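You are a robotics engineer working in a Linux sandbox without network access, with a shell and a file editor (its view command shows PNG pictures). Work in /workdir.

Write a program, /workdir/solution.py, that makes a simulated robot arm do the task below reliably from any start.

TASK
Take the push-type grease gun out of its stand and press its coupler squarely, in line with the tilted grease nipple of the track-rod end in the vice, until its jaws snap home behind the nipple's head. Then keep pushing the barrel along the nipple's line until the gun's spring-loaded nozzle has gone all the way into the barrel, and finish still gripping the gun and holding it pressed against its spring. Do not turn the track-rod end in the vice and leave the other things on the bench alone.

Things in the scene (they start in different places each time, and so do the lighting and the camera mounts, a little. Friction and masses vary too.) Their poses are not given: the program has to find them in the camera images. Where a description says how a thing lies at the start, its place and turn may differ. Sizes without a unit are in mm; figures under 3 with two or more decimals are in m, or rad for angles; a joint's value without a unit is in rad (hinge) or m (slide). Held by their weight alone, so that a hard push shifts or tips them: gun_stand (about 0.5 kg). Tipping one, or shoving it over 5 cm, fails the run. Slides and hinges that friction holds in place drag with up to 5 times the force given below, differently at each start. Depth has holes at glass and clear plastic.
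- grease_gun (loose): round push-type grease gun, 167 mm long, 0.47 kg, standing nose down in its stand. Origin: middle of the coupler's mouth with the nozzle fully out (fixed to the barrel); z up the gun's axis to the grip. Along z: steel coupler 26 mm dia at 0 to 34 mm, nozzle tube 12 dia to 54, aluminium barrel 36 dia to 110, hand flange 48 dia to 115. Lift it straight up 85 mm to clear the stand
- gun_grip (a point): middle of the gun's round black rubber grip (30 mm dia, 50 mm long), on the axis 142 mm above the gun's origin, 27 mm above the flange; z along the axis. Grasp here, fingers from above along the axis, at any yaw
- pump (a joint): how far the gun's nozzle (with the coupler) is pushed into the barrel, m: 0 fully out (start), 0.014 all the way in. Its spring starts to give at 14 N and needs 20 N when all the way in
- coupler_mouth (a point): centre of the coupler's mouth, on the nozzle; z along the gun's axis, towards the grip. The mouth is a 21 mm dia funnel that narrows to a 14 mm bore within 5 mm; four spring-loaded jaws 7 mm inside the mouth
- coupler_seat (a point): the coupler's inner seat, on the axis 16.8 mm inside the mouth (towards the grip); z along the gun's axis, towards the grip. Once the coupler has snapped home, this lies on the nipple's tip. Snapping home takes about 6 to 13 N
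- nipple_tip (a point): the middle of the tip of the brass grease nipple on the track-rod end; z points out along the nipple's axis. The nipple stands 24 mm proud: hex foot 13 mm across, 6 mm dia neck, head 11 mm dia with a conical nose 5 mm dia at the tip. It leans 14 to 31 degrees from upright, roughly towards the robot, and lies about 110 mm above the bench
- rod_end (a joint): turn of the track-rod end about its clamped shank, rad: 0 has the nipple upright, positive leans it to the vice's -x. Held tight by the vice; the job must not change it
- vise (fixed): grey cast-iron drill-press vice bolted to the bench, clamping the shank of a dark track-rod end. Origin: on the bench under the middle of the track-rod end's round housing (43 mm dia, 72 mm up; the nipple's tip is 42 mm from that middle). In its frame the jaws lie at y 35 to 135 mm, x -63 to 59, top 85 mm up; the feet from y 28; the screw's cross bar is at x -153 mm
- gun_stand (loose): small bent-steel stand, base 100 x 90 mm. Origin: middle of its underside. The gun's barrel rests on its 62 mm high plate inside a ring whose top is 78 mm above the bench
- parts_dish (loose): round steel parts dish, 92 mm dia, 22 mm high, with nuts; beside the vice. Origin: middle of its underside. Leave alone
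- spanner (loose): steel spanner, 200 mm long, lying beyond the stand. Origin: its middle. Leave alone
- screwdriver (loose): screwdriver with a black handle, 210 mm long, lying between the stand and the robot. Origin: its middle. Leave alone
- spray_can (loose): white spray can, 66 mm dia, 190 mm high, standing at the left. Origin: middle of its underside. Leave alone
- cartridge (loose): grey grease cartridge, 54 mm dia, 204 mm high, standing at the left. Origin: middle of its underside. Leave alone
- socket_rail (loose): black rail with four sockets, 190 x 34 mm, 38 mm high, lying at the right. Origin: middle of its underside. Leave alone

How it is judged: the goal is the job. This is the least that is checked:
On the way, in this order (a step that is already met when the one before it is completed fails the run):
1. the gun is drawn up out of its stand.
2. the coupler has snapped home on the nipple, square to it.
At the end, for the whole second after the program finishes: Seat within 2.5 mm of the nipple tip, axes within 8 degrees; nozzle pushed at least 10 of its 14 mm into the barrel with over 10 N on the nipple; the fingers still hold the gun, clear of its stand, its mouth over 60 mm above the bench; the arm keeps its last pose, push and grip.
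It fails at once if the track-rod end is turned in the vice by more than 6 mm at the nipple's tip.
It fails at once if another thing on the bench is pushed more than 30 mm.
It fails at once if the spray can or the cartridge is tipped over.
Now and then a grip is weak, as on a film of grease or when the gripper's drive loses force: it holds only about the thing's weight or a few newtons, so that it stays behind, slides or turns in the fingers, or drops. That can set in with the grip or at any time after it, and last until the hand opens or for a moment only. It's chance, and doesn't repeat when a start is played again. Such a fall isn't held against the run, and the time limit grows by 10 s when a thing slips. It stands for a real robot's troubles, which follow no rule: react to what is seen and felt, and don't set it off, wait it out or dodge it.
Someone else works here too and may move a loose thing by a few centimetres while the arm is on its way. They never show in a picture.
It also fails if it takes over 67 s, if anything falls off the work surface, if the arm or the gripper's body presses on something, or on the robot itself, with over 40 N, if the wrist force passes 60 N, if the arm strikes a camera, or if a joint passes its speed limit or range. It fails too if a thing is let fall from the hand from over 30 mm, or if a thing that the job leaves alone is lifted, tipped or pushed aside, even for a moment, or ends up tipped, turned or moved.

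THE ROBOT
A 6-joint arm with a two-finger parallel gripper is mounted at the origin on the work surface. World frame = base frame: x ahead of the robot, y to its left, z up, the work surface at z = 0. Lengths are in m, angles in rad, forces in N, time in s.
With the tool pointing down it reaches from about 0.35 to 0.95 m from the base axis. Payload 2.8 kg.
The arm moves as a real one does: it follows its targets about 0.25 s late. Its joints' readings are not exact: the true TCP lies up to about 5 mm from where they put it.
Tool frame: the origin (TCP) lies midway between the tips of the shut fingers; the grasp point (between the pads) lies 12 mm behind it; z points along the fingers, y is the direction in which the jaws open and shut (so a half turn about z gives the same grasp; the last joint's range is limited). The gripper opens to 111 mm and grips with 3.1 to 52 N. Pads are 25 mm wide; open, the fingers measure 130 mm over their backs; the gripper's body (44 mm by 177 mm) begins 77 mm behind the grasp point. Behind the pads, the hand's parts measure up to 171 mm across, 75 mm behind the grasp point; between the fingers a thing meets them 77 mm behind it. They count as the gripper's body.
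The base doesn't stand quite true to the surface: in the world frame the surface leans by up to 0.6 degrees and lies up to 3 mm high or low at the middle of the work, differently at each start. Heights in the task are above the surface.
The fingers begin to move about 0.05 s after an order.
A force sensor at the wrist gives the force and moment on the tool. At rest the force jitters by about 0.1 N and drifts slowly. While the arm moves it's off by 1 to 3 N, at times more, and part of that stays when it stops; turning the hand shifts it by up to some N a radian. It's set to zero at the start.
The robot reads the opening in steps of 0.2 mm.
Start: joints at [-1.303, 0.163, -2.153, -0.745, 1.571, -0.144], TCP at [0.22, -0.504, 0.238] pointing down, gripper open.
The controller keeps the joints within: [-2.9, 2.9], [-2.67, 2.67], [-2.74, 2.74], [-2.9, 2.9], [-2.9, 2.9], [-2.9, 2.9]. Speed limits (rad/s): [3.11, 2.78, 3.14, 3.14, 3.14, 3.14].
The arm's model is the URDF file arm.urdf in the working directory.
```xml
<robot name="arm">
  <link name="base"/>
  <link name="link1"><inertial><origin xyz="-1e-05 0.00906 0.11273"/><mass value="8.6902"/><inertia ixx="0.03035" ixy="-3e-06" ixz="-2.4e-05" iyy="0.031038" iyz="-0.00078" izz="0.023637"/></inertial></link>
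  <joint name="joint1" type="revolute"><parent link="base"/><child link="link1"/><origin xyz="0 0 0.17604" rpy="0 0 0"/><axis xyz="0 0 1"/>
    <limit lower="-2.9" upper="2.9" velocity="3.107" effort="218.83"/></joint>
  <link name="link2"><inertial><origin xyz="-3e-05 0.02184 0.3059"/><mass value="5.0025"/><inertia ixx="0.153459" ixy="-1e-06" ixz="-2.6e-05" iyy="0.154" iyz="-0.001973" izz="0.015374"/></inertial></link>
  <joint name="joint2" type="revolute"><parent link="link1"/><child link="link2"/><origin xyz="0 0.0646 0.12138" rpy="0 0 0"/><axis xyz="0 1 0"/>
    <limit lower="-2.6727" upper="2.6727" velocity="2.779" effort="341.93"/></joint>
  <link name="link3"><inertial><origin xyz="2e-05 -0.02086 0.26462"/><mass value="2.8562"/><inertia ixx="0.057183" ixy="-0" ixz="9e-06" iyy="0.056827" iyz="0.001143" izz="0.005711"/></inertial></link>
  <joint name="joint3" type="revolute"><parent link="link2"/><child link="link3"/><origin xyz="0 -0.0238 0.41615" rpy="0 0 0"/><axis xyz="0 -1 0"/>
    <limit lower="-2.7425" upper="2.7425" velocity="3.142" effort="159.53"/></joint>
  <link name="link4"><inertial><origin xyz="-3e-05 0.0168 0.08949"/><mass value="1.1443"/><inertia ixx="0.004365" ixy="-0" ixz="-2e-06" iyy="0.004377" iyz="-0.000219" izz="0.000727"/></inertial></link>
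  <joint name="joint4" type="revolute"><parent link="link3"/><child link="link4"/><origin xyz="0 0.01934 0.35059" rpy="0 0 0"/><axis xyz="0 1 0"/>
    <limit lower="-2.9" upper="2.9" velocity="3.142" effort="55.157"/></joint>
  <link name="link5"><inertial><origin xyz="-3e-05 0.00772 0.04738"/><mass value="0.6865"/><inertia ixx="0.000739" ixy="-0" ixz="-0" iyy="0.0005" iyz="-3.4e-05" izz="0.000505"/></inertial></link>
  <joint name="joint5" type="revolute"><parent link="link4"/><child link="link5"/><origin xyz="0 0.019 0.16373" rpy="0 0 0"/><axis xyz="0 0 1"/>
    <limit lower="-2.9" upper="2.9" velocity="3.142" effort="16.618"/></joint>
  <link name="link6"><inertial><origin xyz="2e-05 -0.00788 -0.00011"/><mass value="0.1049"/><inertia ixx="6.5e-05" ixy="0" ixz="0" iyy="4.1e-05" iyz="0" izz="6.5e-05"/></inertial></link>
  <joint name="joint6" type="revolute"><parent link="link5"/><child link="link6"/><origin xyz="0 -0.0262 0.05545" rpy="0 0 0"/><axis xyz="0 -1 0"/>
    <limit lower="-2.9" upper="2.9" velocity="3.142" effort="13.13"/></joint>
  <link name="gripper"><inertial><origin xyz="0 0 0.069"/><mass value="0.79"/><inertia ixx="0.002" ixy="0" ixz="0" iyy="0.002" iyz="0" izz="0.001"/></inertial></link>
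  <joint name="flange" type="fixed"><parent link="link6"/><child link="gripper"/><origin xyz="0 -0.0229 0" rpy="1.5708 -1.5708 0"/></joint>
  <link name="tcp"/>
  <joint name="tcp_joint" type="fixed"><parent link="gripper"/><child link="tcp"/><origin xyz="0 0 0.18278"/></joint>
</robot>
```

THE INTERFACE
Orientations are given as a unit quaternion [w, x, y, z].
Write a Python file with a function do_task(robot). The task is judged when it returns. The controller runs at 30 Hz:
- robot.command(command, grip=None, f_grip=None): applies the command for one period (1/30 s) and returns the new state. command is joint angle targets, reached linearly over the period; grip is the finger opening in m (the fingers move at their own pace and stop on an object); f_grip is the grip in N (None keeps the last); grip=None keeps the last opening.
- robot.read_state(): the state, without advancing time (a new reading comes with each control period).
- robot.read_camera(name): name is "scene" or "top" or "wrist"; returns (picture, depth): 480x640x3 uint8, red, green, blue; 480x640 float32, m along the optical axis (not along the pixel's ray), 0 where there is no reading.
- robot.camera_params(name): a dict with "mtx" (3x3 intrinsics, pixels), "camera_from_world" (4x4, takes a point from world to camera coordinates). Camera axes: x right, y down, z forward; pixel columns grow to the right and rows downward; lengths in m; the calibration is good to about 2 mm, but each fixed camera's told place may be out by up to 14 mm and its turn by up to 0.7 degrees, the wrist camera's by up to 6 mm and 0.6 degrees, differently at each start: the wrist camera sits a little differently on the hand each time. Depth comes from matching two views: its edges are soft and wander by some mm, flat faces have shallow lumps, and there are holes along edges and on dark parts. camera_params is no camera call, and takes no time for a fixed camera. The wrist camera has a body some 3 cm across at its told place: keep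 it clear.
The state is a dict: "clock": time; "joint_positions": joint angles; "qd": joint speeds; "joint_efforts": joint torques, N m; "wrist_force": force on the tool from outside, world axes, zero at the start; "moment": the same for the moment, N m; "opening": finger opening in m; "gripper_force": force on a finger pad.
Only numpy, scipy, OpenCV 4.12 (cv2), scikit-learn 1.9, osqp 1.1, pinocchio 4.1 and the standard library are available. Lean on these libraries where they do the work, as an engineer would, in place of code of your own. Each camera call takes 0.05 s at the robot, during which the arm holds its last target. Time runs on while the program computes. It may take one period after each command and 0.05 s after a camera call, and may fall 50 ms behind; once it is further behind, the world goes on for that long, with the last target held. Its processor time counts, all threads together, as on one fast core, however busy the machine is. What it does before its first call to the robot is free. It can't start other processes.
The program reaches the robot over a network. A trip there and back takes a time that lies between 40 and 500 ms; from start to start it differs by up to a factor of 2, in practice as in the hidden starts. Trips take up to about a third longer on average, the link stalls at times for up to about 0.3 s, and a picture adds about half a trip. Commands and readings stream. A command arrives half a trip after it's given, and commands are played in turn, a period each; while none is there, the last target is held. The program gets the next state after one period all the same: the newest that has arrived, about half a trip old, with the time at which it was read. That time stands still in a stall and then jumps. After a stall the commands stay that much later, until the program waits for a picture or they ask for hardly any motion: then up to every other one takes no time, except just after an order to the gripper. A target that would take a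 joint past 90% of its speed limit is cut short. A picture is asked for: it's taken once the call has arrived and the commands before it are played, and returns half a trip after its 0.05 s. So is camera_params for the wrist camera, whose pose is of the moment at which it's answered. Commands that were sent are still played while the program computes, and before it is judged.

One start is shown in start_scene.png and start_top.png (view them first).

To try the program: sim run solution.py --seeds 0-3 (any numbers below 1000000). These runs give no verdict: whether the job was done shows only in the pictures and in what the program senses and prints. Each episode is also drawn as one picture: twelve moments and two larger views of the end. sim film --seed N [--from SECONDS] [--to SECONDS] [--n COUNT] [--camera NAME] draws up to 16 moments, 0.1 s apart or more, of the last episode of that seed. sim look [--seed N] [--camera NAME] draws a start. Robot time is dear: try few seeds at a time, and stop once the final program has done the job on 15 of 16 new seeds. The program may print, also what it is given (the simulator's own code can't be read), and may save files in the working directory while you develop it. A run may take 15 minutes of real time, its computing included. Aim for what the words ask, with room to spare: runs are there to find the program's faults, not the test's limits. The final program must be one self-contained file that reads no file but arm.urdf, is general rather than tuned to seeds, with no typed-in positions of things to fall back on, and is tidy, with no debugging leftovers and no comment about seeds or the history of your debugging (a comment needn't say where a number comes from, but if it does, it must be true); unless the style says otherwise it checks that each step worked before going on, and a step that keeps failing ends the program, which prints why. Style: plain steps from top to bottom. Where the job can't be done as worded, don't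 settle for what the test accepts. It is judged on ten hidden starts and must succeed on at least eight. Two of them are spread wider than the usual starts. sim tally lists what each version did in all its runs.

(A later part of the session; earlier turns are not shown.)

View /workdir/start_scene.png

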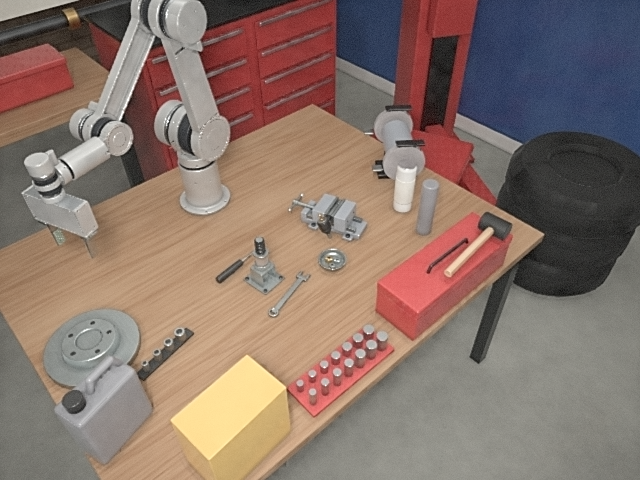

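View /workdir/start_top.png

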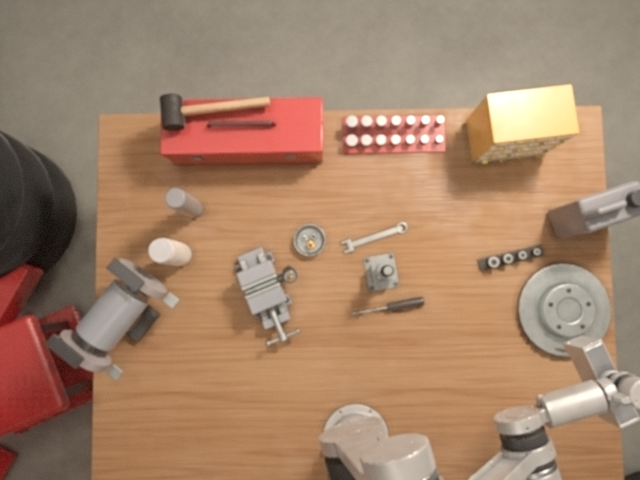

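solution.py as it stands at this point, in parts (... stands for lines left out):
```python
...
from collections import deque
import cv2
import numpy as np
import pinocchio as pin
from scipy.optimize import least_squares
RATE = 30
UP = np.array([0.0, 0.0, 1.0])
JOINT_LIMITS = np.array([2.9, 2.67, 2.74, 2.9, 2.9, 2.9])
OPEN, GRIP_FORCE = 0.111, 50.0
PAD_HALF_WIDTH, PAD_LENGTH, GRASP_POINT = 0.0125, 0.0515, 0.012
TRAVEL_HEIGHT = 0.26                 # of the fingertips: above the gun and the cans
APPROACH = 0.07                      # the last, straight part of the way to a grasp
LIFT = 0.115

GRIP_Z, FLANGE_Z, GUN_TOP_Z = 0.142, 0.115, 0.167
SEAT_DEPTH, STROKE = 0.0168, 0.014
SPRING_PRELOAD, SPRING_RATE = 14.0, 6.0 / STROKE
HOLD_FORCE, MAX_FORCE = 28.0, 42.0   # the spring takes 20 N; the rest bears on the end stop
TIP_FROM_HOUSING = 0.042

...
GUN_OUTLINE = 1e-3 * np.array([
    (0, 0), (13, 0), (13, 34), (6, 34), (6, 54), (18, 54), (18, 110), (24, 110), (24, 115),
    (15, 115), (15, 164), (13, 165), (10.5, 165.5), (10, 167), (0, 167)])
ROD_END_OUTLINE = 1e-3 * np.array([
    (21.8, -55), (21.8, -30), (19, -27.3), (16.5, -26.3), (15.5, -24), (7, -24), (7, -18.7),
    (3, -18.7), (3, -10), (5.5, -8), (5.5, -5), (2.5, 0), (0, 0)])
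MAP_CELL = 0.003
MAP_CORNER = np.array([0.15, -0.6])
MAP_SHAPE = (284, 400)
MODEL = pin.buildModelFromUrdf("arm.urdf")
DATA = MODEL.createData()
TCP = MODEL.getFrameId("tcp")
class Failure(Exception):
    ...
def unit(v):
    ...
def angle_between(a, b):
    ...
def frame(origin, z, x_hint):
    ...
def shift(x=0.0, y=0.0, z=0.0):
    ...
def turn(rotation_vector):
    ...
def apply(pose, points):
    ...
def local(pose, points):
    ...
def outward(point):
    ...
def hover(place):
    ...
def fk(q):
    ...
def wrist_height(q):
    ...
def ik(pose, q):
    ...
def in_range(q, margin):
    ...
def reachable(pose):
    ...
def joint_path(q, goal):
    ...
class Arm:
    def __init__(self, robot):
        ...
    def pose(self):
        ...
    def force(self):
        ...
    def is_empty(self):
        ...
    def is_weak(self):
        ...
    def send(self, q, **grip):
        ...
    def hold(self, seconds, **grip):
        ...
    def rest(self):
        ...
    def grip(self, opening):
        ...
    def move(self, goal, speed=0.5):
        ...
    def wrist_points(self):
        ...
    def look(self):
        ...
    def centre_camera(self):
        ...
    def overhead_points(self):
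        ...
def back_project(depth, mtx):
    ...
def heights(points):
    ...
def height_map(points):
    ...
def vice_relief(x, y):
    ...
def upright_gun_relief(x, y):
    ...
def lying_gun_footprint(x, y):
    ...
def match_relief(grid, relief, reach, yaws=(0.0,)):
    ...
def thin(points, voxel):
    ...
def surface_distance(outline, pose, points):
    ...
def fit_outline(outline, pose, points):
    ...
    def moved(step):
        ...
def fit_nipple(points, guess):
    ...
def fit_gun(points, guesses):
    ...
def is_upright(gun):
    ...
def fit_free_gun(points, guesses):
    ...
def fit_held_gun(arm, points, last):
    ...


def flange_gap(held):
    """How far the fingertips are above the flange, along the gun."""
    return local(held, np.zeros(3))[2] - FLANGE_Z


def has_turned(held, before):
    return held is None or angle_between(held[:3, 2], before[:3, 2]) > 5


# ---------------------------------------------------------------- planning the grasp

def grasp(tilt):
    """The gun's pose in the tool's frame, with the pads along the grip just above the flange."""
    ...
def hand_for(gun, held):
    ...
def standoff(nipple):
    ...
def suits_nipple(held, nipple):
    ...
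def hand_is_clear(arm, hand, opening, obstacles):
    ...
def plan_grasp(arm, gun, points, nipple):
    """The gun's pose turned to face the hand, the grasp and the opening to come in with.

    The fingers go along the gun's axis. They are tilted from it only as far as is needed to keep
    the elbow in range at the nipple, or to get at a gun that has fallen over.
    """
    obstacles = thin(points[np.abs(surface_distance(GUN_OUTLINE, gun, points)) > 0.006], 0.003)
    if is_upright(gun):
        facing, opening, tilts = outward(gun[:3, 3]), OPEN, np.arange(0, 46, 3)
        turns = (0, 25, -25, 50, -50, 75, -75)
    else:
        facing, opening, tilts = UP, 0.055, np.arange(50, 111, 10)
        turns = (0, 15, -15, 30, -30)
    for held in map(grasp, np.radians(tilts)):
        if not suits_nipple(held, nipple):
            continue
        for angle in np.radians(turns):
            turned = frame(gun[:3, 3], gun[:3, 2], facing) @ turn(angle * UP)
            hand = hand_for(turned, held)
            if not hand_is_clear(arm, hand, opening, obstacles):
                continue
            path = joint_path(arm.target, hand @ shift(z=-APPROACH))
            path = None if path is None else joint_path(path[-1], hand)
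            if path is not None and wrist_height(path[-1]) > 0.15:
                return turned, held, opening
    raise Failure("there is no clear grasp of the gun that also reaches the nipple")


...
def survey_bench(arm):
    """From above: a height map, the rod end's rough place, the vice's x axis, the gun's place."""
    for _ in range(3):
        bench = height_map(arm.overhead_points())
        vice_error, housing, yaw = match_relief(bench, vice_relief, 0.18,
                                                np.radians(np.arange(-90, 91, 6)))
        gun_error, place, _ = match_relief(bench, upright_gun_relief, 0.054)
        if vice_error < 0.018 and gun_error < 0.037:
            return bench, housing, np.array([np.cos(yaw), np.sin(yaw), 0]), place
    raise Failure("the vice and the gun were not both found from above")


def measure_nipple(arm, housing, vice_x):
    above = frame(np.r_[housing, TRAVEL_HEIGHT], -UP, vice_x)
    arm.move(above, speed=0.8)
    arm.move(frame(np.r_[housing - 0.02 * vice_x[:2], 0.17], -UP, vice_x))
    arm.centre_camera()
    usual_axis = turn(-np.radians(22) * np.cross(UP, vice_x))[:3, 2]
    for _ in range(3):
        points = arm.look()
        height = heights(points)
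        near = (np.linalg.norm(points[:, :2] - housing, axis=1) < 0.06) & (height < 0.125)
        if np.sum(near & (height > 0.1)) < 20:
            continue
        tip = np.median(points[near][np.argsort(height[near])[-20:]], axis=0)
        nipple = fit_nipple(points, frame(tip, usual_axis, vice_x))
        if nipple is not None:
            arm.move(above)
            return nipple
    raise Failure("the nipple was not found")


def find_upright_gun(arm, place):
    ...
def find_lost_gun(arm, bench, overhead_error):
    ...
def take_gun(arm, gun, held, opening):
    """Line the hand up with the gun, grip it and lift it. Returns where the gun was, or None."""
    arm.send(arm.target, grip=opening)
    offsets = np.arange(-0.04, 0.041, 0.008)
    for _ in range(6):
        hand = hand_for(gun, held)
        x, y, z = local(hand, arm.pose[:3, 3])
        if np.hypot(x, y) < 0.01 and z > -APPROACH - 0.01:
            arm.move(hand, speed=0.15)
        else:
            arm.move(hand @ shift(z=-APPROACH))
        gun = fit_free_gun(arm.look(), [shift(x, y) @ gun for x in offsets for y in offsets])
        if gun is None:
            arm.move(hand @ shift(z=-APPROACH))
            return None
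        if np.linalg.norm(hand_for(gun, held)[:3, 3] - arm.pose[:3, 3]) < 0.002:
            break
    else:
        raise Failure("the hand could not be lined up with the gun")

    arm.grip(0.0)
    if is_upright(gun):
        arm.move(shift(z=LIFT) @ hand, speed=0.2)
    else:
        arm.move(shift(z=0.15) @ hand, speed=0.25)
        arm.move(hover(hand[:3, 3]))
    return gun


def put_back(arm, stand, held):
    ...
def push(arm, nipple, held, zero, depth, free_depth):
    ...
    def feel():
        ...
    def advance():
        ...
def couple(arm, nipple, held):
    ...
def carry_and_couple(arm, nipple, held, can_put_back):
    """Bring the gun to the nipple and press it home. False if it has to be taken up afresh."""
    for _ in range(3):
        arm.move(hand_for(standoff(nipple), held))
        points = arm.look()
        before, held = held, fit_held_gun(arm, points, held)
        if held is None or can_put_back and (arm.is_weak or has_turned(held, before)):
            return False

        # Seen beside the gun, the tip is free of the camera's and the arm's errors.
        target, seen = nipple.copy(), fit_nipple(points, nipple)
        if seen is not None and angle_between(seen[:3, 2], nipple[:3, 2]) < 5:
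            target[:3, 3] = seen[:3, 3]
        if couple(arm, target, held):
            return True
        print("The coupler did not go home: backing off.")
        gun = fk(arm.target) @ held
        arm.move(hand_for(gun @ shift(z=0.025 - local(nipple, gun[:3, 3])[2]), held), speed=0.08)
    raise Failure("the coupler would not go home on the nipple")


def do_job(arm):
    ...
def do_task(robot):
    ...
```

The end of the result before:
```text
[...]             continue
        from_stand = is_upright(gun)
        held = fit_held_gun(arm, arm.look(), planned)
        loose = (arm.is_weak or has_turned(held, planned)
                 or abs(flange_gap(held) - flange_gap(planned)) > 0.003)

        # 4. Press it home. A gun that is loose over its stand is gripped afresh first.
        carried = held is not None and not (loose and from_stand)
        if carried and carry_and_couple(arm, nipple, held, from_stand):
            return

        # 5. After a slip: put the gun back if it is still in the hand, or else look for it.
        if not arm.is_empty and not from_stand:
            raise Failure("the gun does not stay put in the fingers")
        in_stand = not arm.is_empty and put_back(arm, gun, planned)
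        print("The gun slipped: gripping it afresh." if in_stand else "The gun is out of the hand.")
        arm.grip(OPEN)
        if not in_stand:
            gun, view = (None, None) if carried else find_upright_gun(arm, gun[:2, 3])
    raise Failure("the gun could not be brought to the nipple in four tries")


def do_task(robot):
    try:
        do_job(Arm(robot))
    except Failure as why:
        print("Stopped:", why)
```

```bash
cd /workdir; python - <<'E'
s=open('solution.py').read()
def rep(a,b):
    global s
    assert s.count(a)==1,(s.count(a),a)
    s=s.replace(a,b)
rep('''        vice_error, housing, yaw = match_relief(bench, vice_relief, 0.18,
''','''        beside_tall = cv2.dilate(bench, np.ones((5, 5))) > 0.13      # taller than the vice
        vice_error, housing, yaw = match_relief(np.where(beside_tall, 0, bench), vice_relief, 0.18,
''')
rep("vice_error < 0.018","vice_error < 0.02")
rep('''    above = frame(np.r_[housing, TRAVEL_HEIGHT], -UP, vice_x)
    arm.move(above, speed=0.8)
    arm.move(frame(np.r_[housing - 0.02 * vice_x[:2], 0.17], -UP, vice_x))
''','''    """Look down on the rod end from as low as the arm reaches. Returns the nipple's pose."""
    above = frame(np.r_[housing - 0.02 * vice_x[:2], TRAVEL_HEIGHT], -UP, vice_x)
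    lower = [shift(z=-drop) @ above for drop in (0.09, 0.06, 0.03)]
    arm.move(above, speed=0.8)
    arm.move(next(filter(reachable, lower), above))
''')
rep("np.arange(0, 46, 3)","np.arange(0, 55, 3)")
rep("[shift(x, y) @ gun for x in offsets for y in offsets]","[offset @ gun for offset in offsets]")
rep('''    offsets = np.arange(-0.04, 0.041, 0.008)
''','''    steps = np.arange(-0.04, 0.041, 0.008)
    offsets = [shift(x, y) for x in steps for y in steps]     # someone may move the stand
''')
rep("        if held is None or can_put_back and (arm.is_weak or has_turned(held, before)):","        if held is None or (can_put_back and (arm.is_weak or has_turned(held, before))):")
rep("LIFT = 0.115\n","LIFT = 0.115                         # takes the gun 30 mm clear of its stand\n")
rep("""def has_turned(held, before):
""","""def has_turned(held, before):
    \"\"\"Whether the gun has turned in the fingers, or is no longer recognised between them.\"\"\"
""")
open('solution.py','w').write(s)
E
cd dev; cat > a11.py <<'E'
import sys,pickle,glob; sys.path.insert(0,'..')
from solution import *
o=[]
for f in sorted(glob.glob('r_*.pkl')):
    d=pickle.load(open(f,'rb')); n,im,dp,s=d['pics'][0]; c=d['top']; G=height_map(local(c['camera_from_world'],back_project(dp,c['mtx'])))
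    t=cv2.dilate(G,np.ones((5,5)))>.13; Y=np.radians(np.arange(-90,91,6))
    a=match_relief(G,vice_relief,.18,Y); b=match_relief(np.where(t,0,G),vice_relief,.18,Y)
    o.append((a[0],b[0],np.linalg.norm(a[1]-b[1]),match_relief(G,upright_gun_relief,.054)[0]))
print(len(o),np.max(o,0))
E
python a11.py; cd ..; sim run solution.py --seeds 100-107 | grep -v drawn
```

```text
27 [0.0121532  0.00818641 0.006      0.0256532 ]
seed 100: ran (34.04 s, 1.03 s of it while the program computed)
  peaks (forces smoothed over 0.04 s; joint_speed as a share of its limit): {'wrist_N': 24.81, 'joint_speed': 0.44}
  printed:
    Done: nozzle home, 28 N on the nipple, 0.8 deg off its line.
seed 101: ran (33.43 s, 1.18 s of it while the program computed)
  peaks (forces smoothed over 0.04 s; joint_speed as a share of its limit): {'wrist_N': 24.42, 'joint_speed': 0.3}
  printed:
    Done: nozzle home, 28 N on the nipple, 0.7 deg off its line.
seed 102: ran (33.09 s, 1.02 s of it while the program computed)
  peaks (forces smoothed over 0.04 s; joint_speed as a share of its limit): {'wrist_N': 22.77, 'joint_speed': 0.32}
  printed:
    Done: nozzle home, 26 N on the nipple, 0.5 deg off its line.
seed 103: ran (32.75 s, 1.05 s of it while the program computed)
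  peaks (forces smoothed over 0.04 s; joint_speed as a share of its limit): {'wrist_N': 24.88, 'joint_speed': 0.3}
  printed:
    Done: nozzle home, 28 N on the nipple, 0.5 deg off its line.
seed 104: ran (33.72 s, 1.07 s of it while the program computed)
  peaks (forces smoothed over 0.04 s; joint_speed as a share of its limit): {'wrist_N': 25.18, 'joint_speed': 0.46}
  printed:
    Done: nozzle home, 28 N on the nipple, 0.4 deg off its line.
seed 105: ran (38.49 s, 1.13 s of it while the program computed)
  peaks (forces smoothed over 0.04 s; joint_speed as a share of its limit): {'wrist_N': 25.03, 'joint_speed': 0.43}
  printed:
    Done: nozzle home, 28 N on the nipple, 0.1 deg off its line.
seed 106: ran (32.79 s, 1.07 s of it while the program computed)
  peaks (forces smoothed over 0.04 s; joint_speed as a share of its limit): {'wrist_N': 23.01, 'joint_speed': 0.3}
  printed:
    Done: nozzle home, 28 N on the nipple, 0.9 deg off its line.
seed 107: ran (32.66 s, 0.98 s of it while the program computed)
  peaks (forces smoothed over 0.04 s; joint_speed as a share of its limit): {'wrist_N': 24.7, 'joint_speed': 0.41}
  printed:
    Done: nozzle home, 28 N on the nipple, 0.4 deg off its line.
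8 run
```

```bash
cd /workdir; sim run solution.py --seeds 108-115; ls -t pics | head -20
```

```text
seed 108: ran (32.14 s, 0.98 s of it while the program computed)
  peaks (forces smoothed over 0.04 s; joint_speed as a share of its limit): {'wrist_N': 25.73, 'joint_speed': 0.41}
  printed:
    Done: nozzle home, 29 N on the nipple, 0.2 deg off its line.
seed 109: ran (34.81 s, 0.98 s of it while the program computed)
  peaks (forces smoothed over 0.04 s; joint_speed as a share of its limit): {'wrist_N': 23.09, 'joint_speed': 0.34}
  printed:
    Done: nozzle home, 27 N on the nipple, 0.7 deg off its line.
seed 110: ran (33.48 s, 1.17 s of it while the program computed)
  peaks (forces smoothed over 0.04 s; joint_speed as a share of its limit): {'wrist_N': 24.94, 'joint_speed': 0.32}
  printed:
    Done: nozzle home, 29 N on the nipple, 0.3 deg off its line.
seed 111: ran (32.16 s, 1.1 s of it while the program computed)
  peaks (forces smoothed over 0.04 s; joint_speed as a share of its limit): {'wrist_N': 26.01, 'joint_speed': 0.38}
  printed:
    Done: nozzle home, 30 N on the nipple, 0.6 deg off its line.
seed 112: ran (32.77 s, 1.15 s of it while the program computed)
  peaks (forces smoothed over 0.04 s; joint_speed as a share of its limit): {'wrist_N': 25.55, 'joint_speed': 0.46}
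  printed:
    Done: nozzle home, 29 N on the nipple, 0.3 deg off its line.
seed 113: ran (30.37 s, 1.07 s of it while the program computed)
  peaks (forces smoothed over 0.04 s; joint_speed as a share of its limit): {'wrist_N': 21.3, 'joint_speed': 0.44}
  printed:
    Done: nozzle home, 26 N on the nipple, 0.5 deg off its line.
seed 114: ran (33.32 s, 0.97 s of it while the program computed)
  peaks (forces smoothed over 0.04 s; joint_speed as a share of its limit): {'wrist_N': 25.1, 'joint_speed': 0.37}
  printed:
    Done: nozzle home, 30 N on the nipple, 0.6 deg off its line.
seed 115: ran (33.98 s, 1.03 s of it while the program computed)
  peaks (forces smoothed over 0.04 s; joint_speed as a share of its limit): {'wrist_N': 25.96, 'joint_speed': 0.38}
  printed:
    Done: nozzle home, 29 N on the nipple, 0.5 deg off its line.
seed 108 drawn, picture: /workdir/pics/film_64_108.png
seed 109 drawn, picture: /workdir/pics/film_64_109.png
seed 110 drawn, picture: /workdir/pics/film_64_110.png
seed 111 drawn, picture: /workdir/pics/film_64_111.png
seed 112 drawn, picture: /workdir/pics/film_64_112.png
seed 113 drawn, picture: /workdir/pics/film_64_113.png
seed 114 drawn, picture: /workdir/pics/film_64_114.png
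seed 115 drawn, picture: /workdir/pics/film_64_115.png
8 run
film_64_115.png
film_64_114.png
film_64_113.png
film_64_112.png
film_64_111.png
film_64_110.png
film_64_109.png
film_64_108.png
film_56_107.png
film_56_106.png
film_56_105.png
film_56_104.png
film_56_103.png
film_56_102.png
film_56_101.png
film_56_100.png
film_48_19.png
film_47_26.png
film_46_23.png
part_1_19.png
```

```bash
cd /workdir; python - <<'E'
import cv2,glob,numpy as np
fs=sorted(glob.glob('pics/film_56_1*.png')+glob.glob('pics/film_64_1*.png'))
t=[]
for f in fs:
    im=cv2.imread(f); w=im[675:1015,170:480]; top=im[800:1010,700:1100]
    a=np.hstack([cv2.resize(w,(228,250)),cv2.resize(top,(400,250))]); cv2.putText(a,f[-7:-4],(3,20),0,.7,(0,255,255),2); t.append(a)
t+= [t[0]*0]*2
cv2.imwrite('dev/v.png',np.vstack([np.hstack(t[i:i+3]) for i in range(0,18,3)]))
E
sim tally | tail -30
```

View /workdir/dev/v.png

View /workdir/pics/film_56_105.png

```text
versions 1-12: 37 runs
version 13, dev/run_weak_13.5_20-20.py: 1 runs, on seeds 20; peak wrist force 22 N, highest fall 0 mm, largest shift of a thing to be left alone 0 mm
version 14, dev/run_weak_15.3_21-21.py: 1 runs, on seeds 21; peak wrist force 25 N, highest fall 0 mm, largest shift of a thing to be left alone 0 mm
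version 15, dev/run_weak_0_22-22.py: 1 runs, on seeds 22; peak wrist force 24 N, highest fall 0 mm, largest shift of a thing to be left alone 0 mm
version 16, dev/run_drop_4.3_24-24.py: 1 runs, on seeds 24; peak wrist force 26 N, highest fall 34 mm, largest shift of a thing to be left alone 0 mm
version 17, dev/run_drop_4.8_25-25.py: 1 runs, on seeds 25; peak wrist force 32 N, highest fall 98 mm, largest shift of a thing to be left alone 0 mm
version 18, dev/run_drop_3.7_23-23.py: 1 runs, on seeds 23; peak wrist force 31 N, highest fall 56 mm, largest shift of a thing to be left alone 0 mm
version 19, dev/run_drop_6.5_26-26.py: 1 runs, on seeds 26; peak wrist force 6 N, highest fall 113 mm, largest shift of a thing to be left alone 0 mm
version 20, dev/run_weak_7.3_19-19.py: 1 runs, on seeds 19; peak wrist force 39 N, highest fall 64 mm, largest shift of a thing to be left alone 0 mm
version 21, dev/run_drop_3.7_23-23.py: 1 runs, on seeds 23; peak wrist force 24 N, highest fall 65 mm, largest shift of a thing to be left alone 0 mm
version 22, dev/run_drop_6.5_26-26.py: 1 runs, on seeds 26; peak wrist force 26 N, highest fall 118 mm, largest shift of a thing to be left alone 0 mm
version 23, dev/run_weak_7.3_19-19.py: 1 runs, on seeds 19; peak wrist force 34 N, highest fall 58 mm, largest shift of a thing to be left alone 0 mm
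version 24, solution.py as it stands: 16 runs, on seeds 100-115; peak wrist force 26 N, highest fall 0 mm, largest shift of a thing to be left alone 0 mm
```

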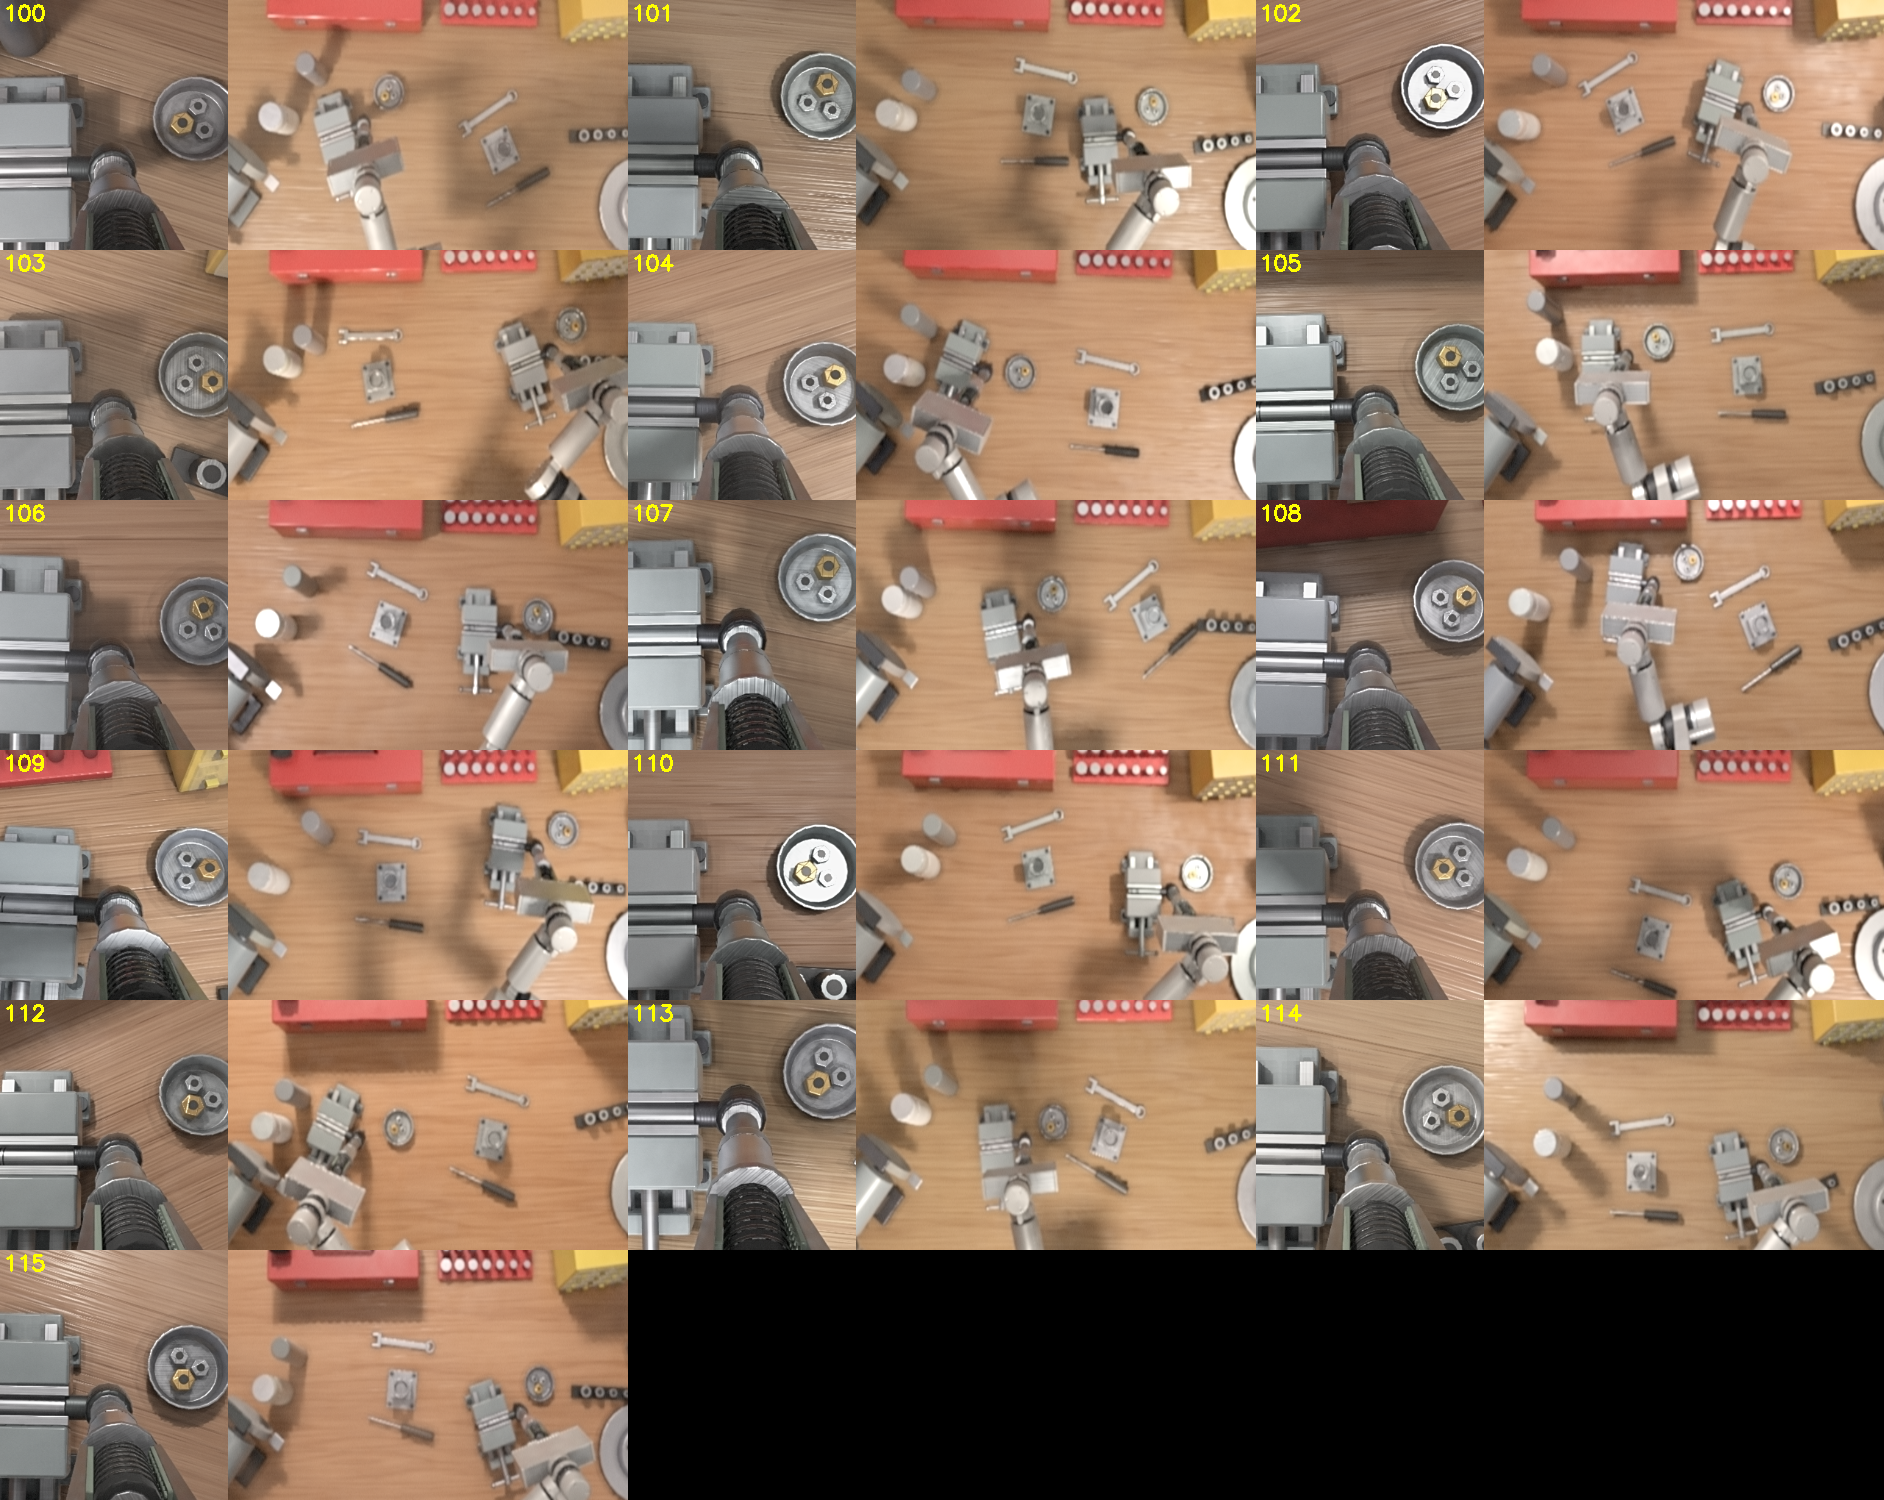

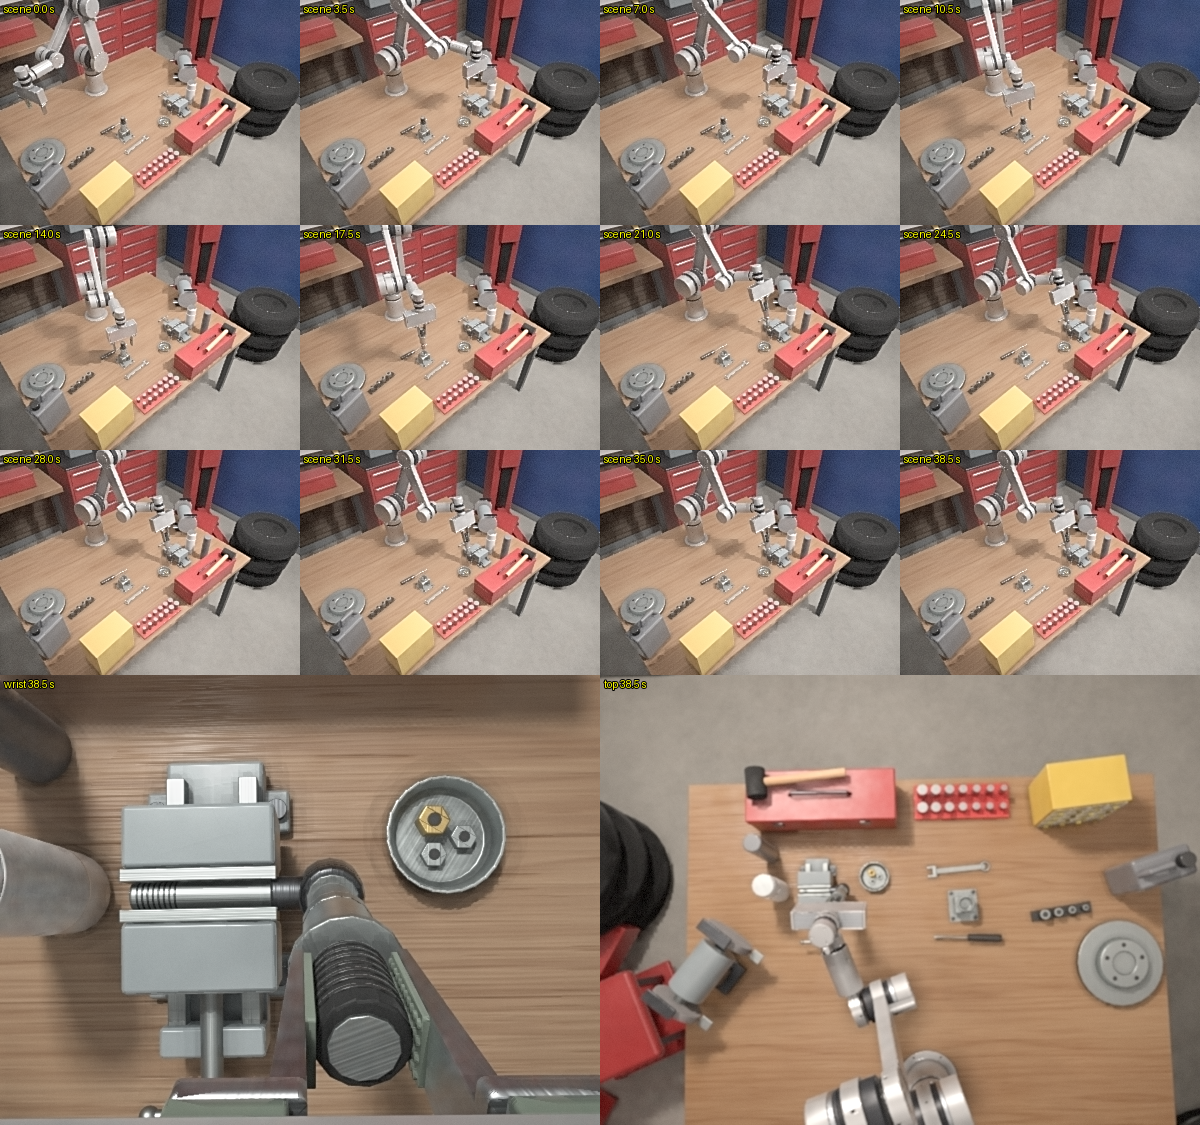

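```bash
cd /workdir; rm -rf dev __pycache__; ls; sim tally | tail -1; grep -n 'print(\|open(' solution.py
```

```text
arm.urdf
pics
solution.py
start_scene.png
start_top.png
version 24, solution.py as it stands: 16 runs, on seeds 100-115; peak wrist force 26 N, highest fall 0 mm, largest shift of a thing to be left alone 0 mm
295:def lying_gun_footprint(x, y):
668:            print(f"Done: nozzle home, {force:.0f} N on the nipple, {lean:.1f} deg off its line.")
692:        print("The coupler did not go home: backing off.")
732:        print("The gun slipped: gripping it afresh." if in_stand else "The gun is out of the hand.")
743:        print("Stopped:", why)
```

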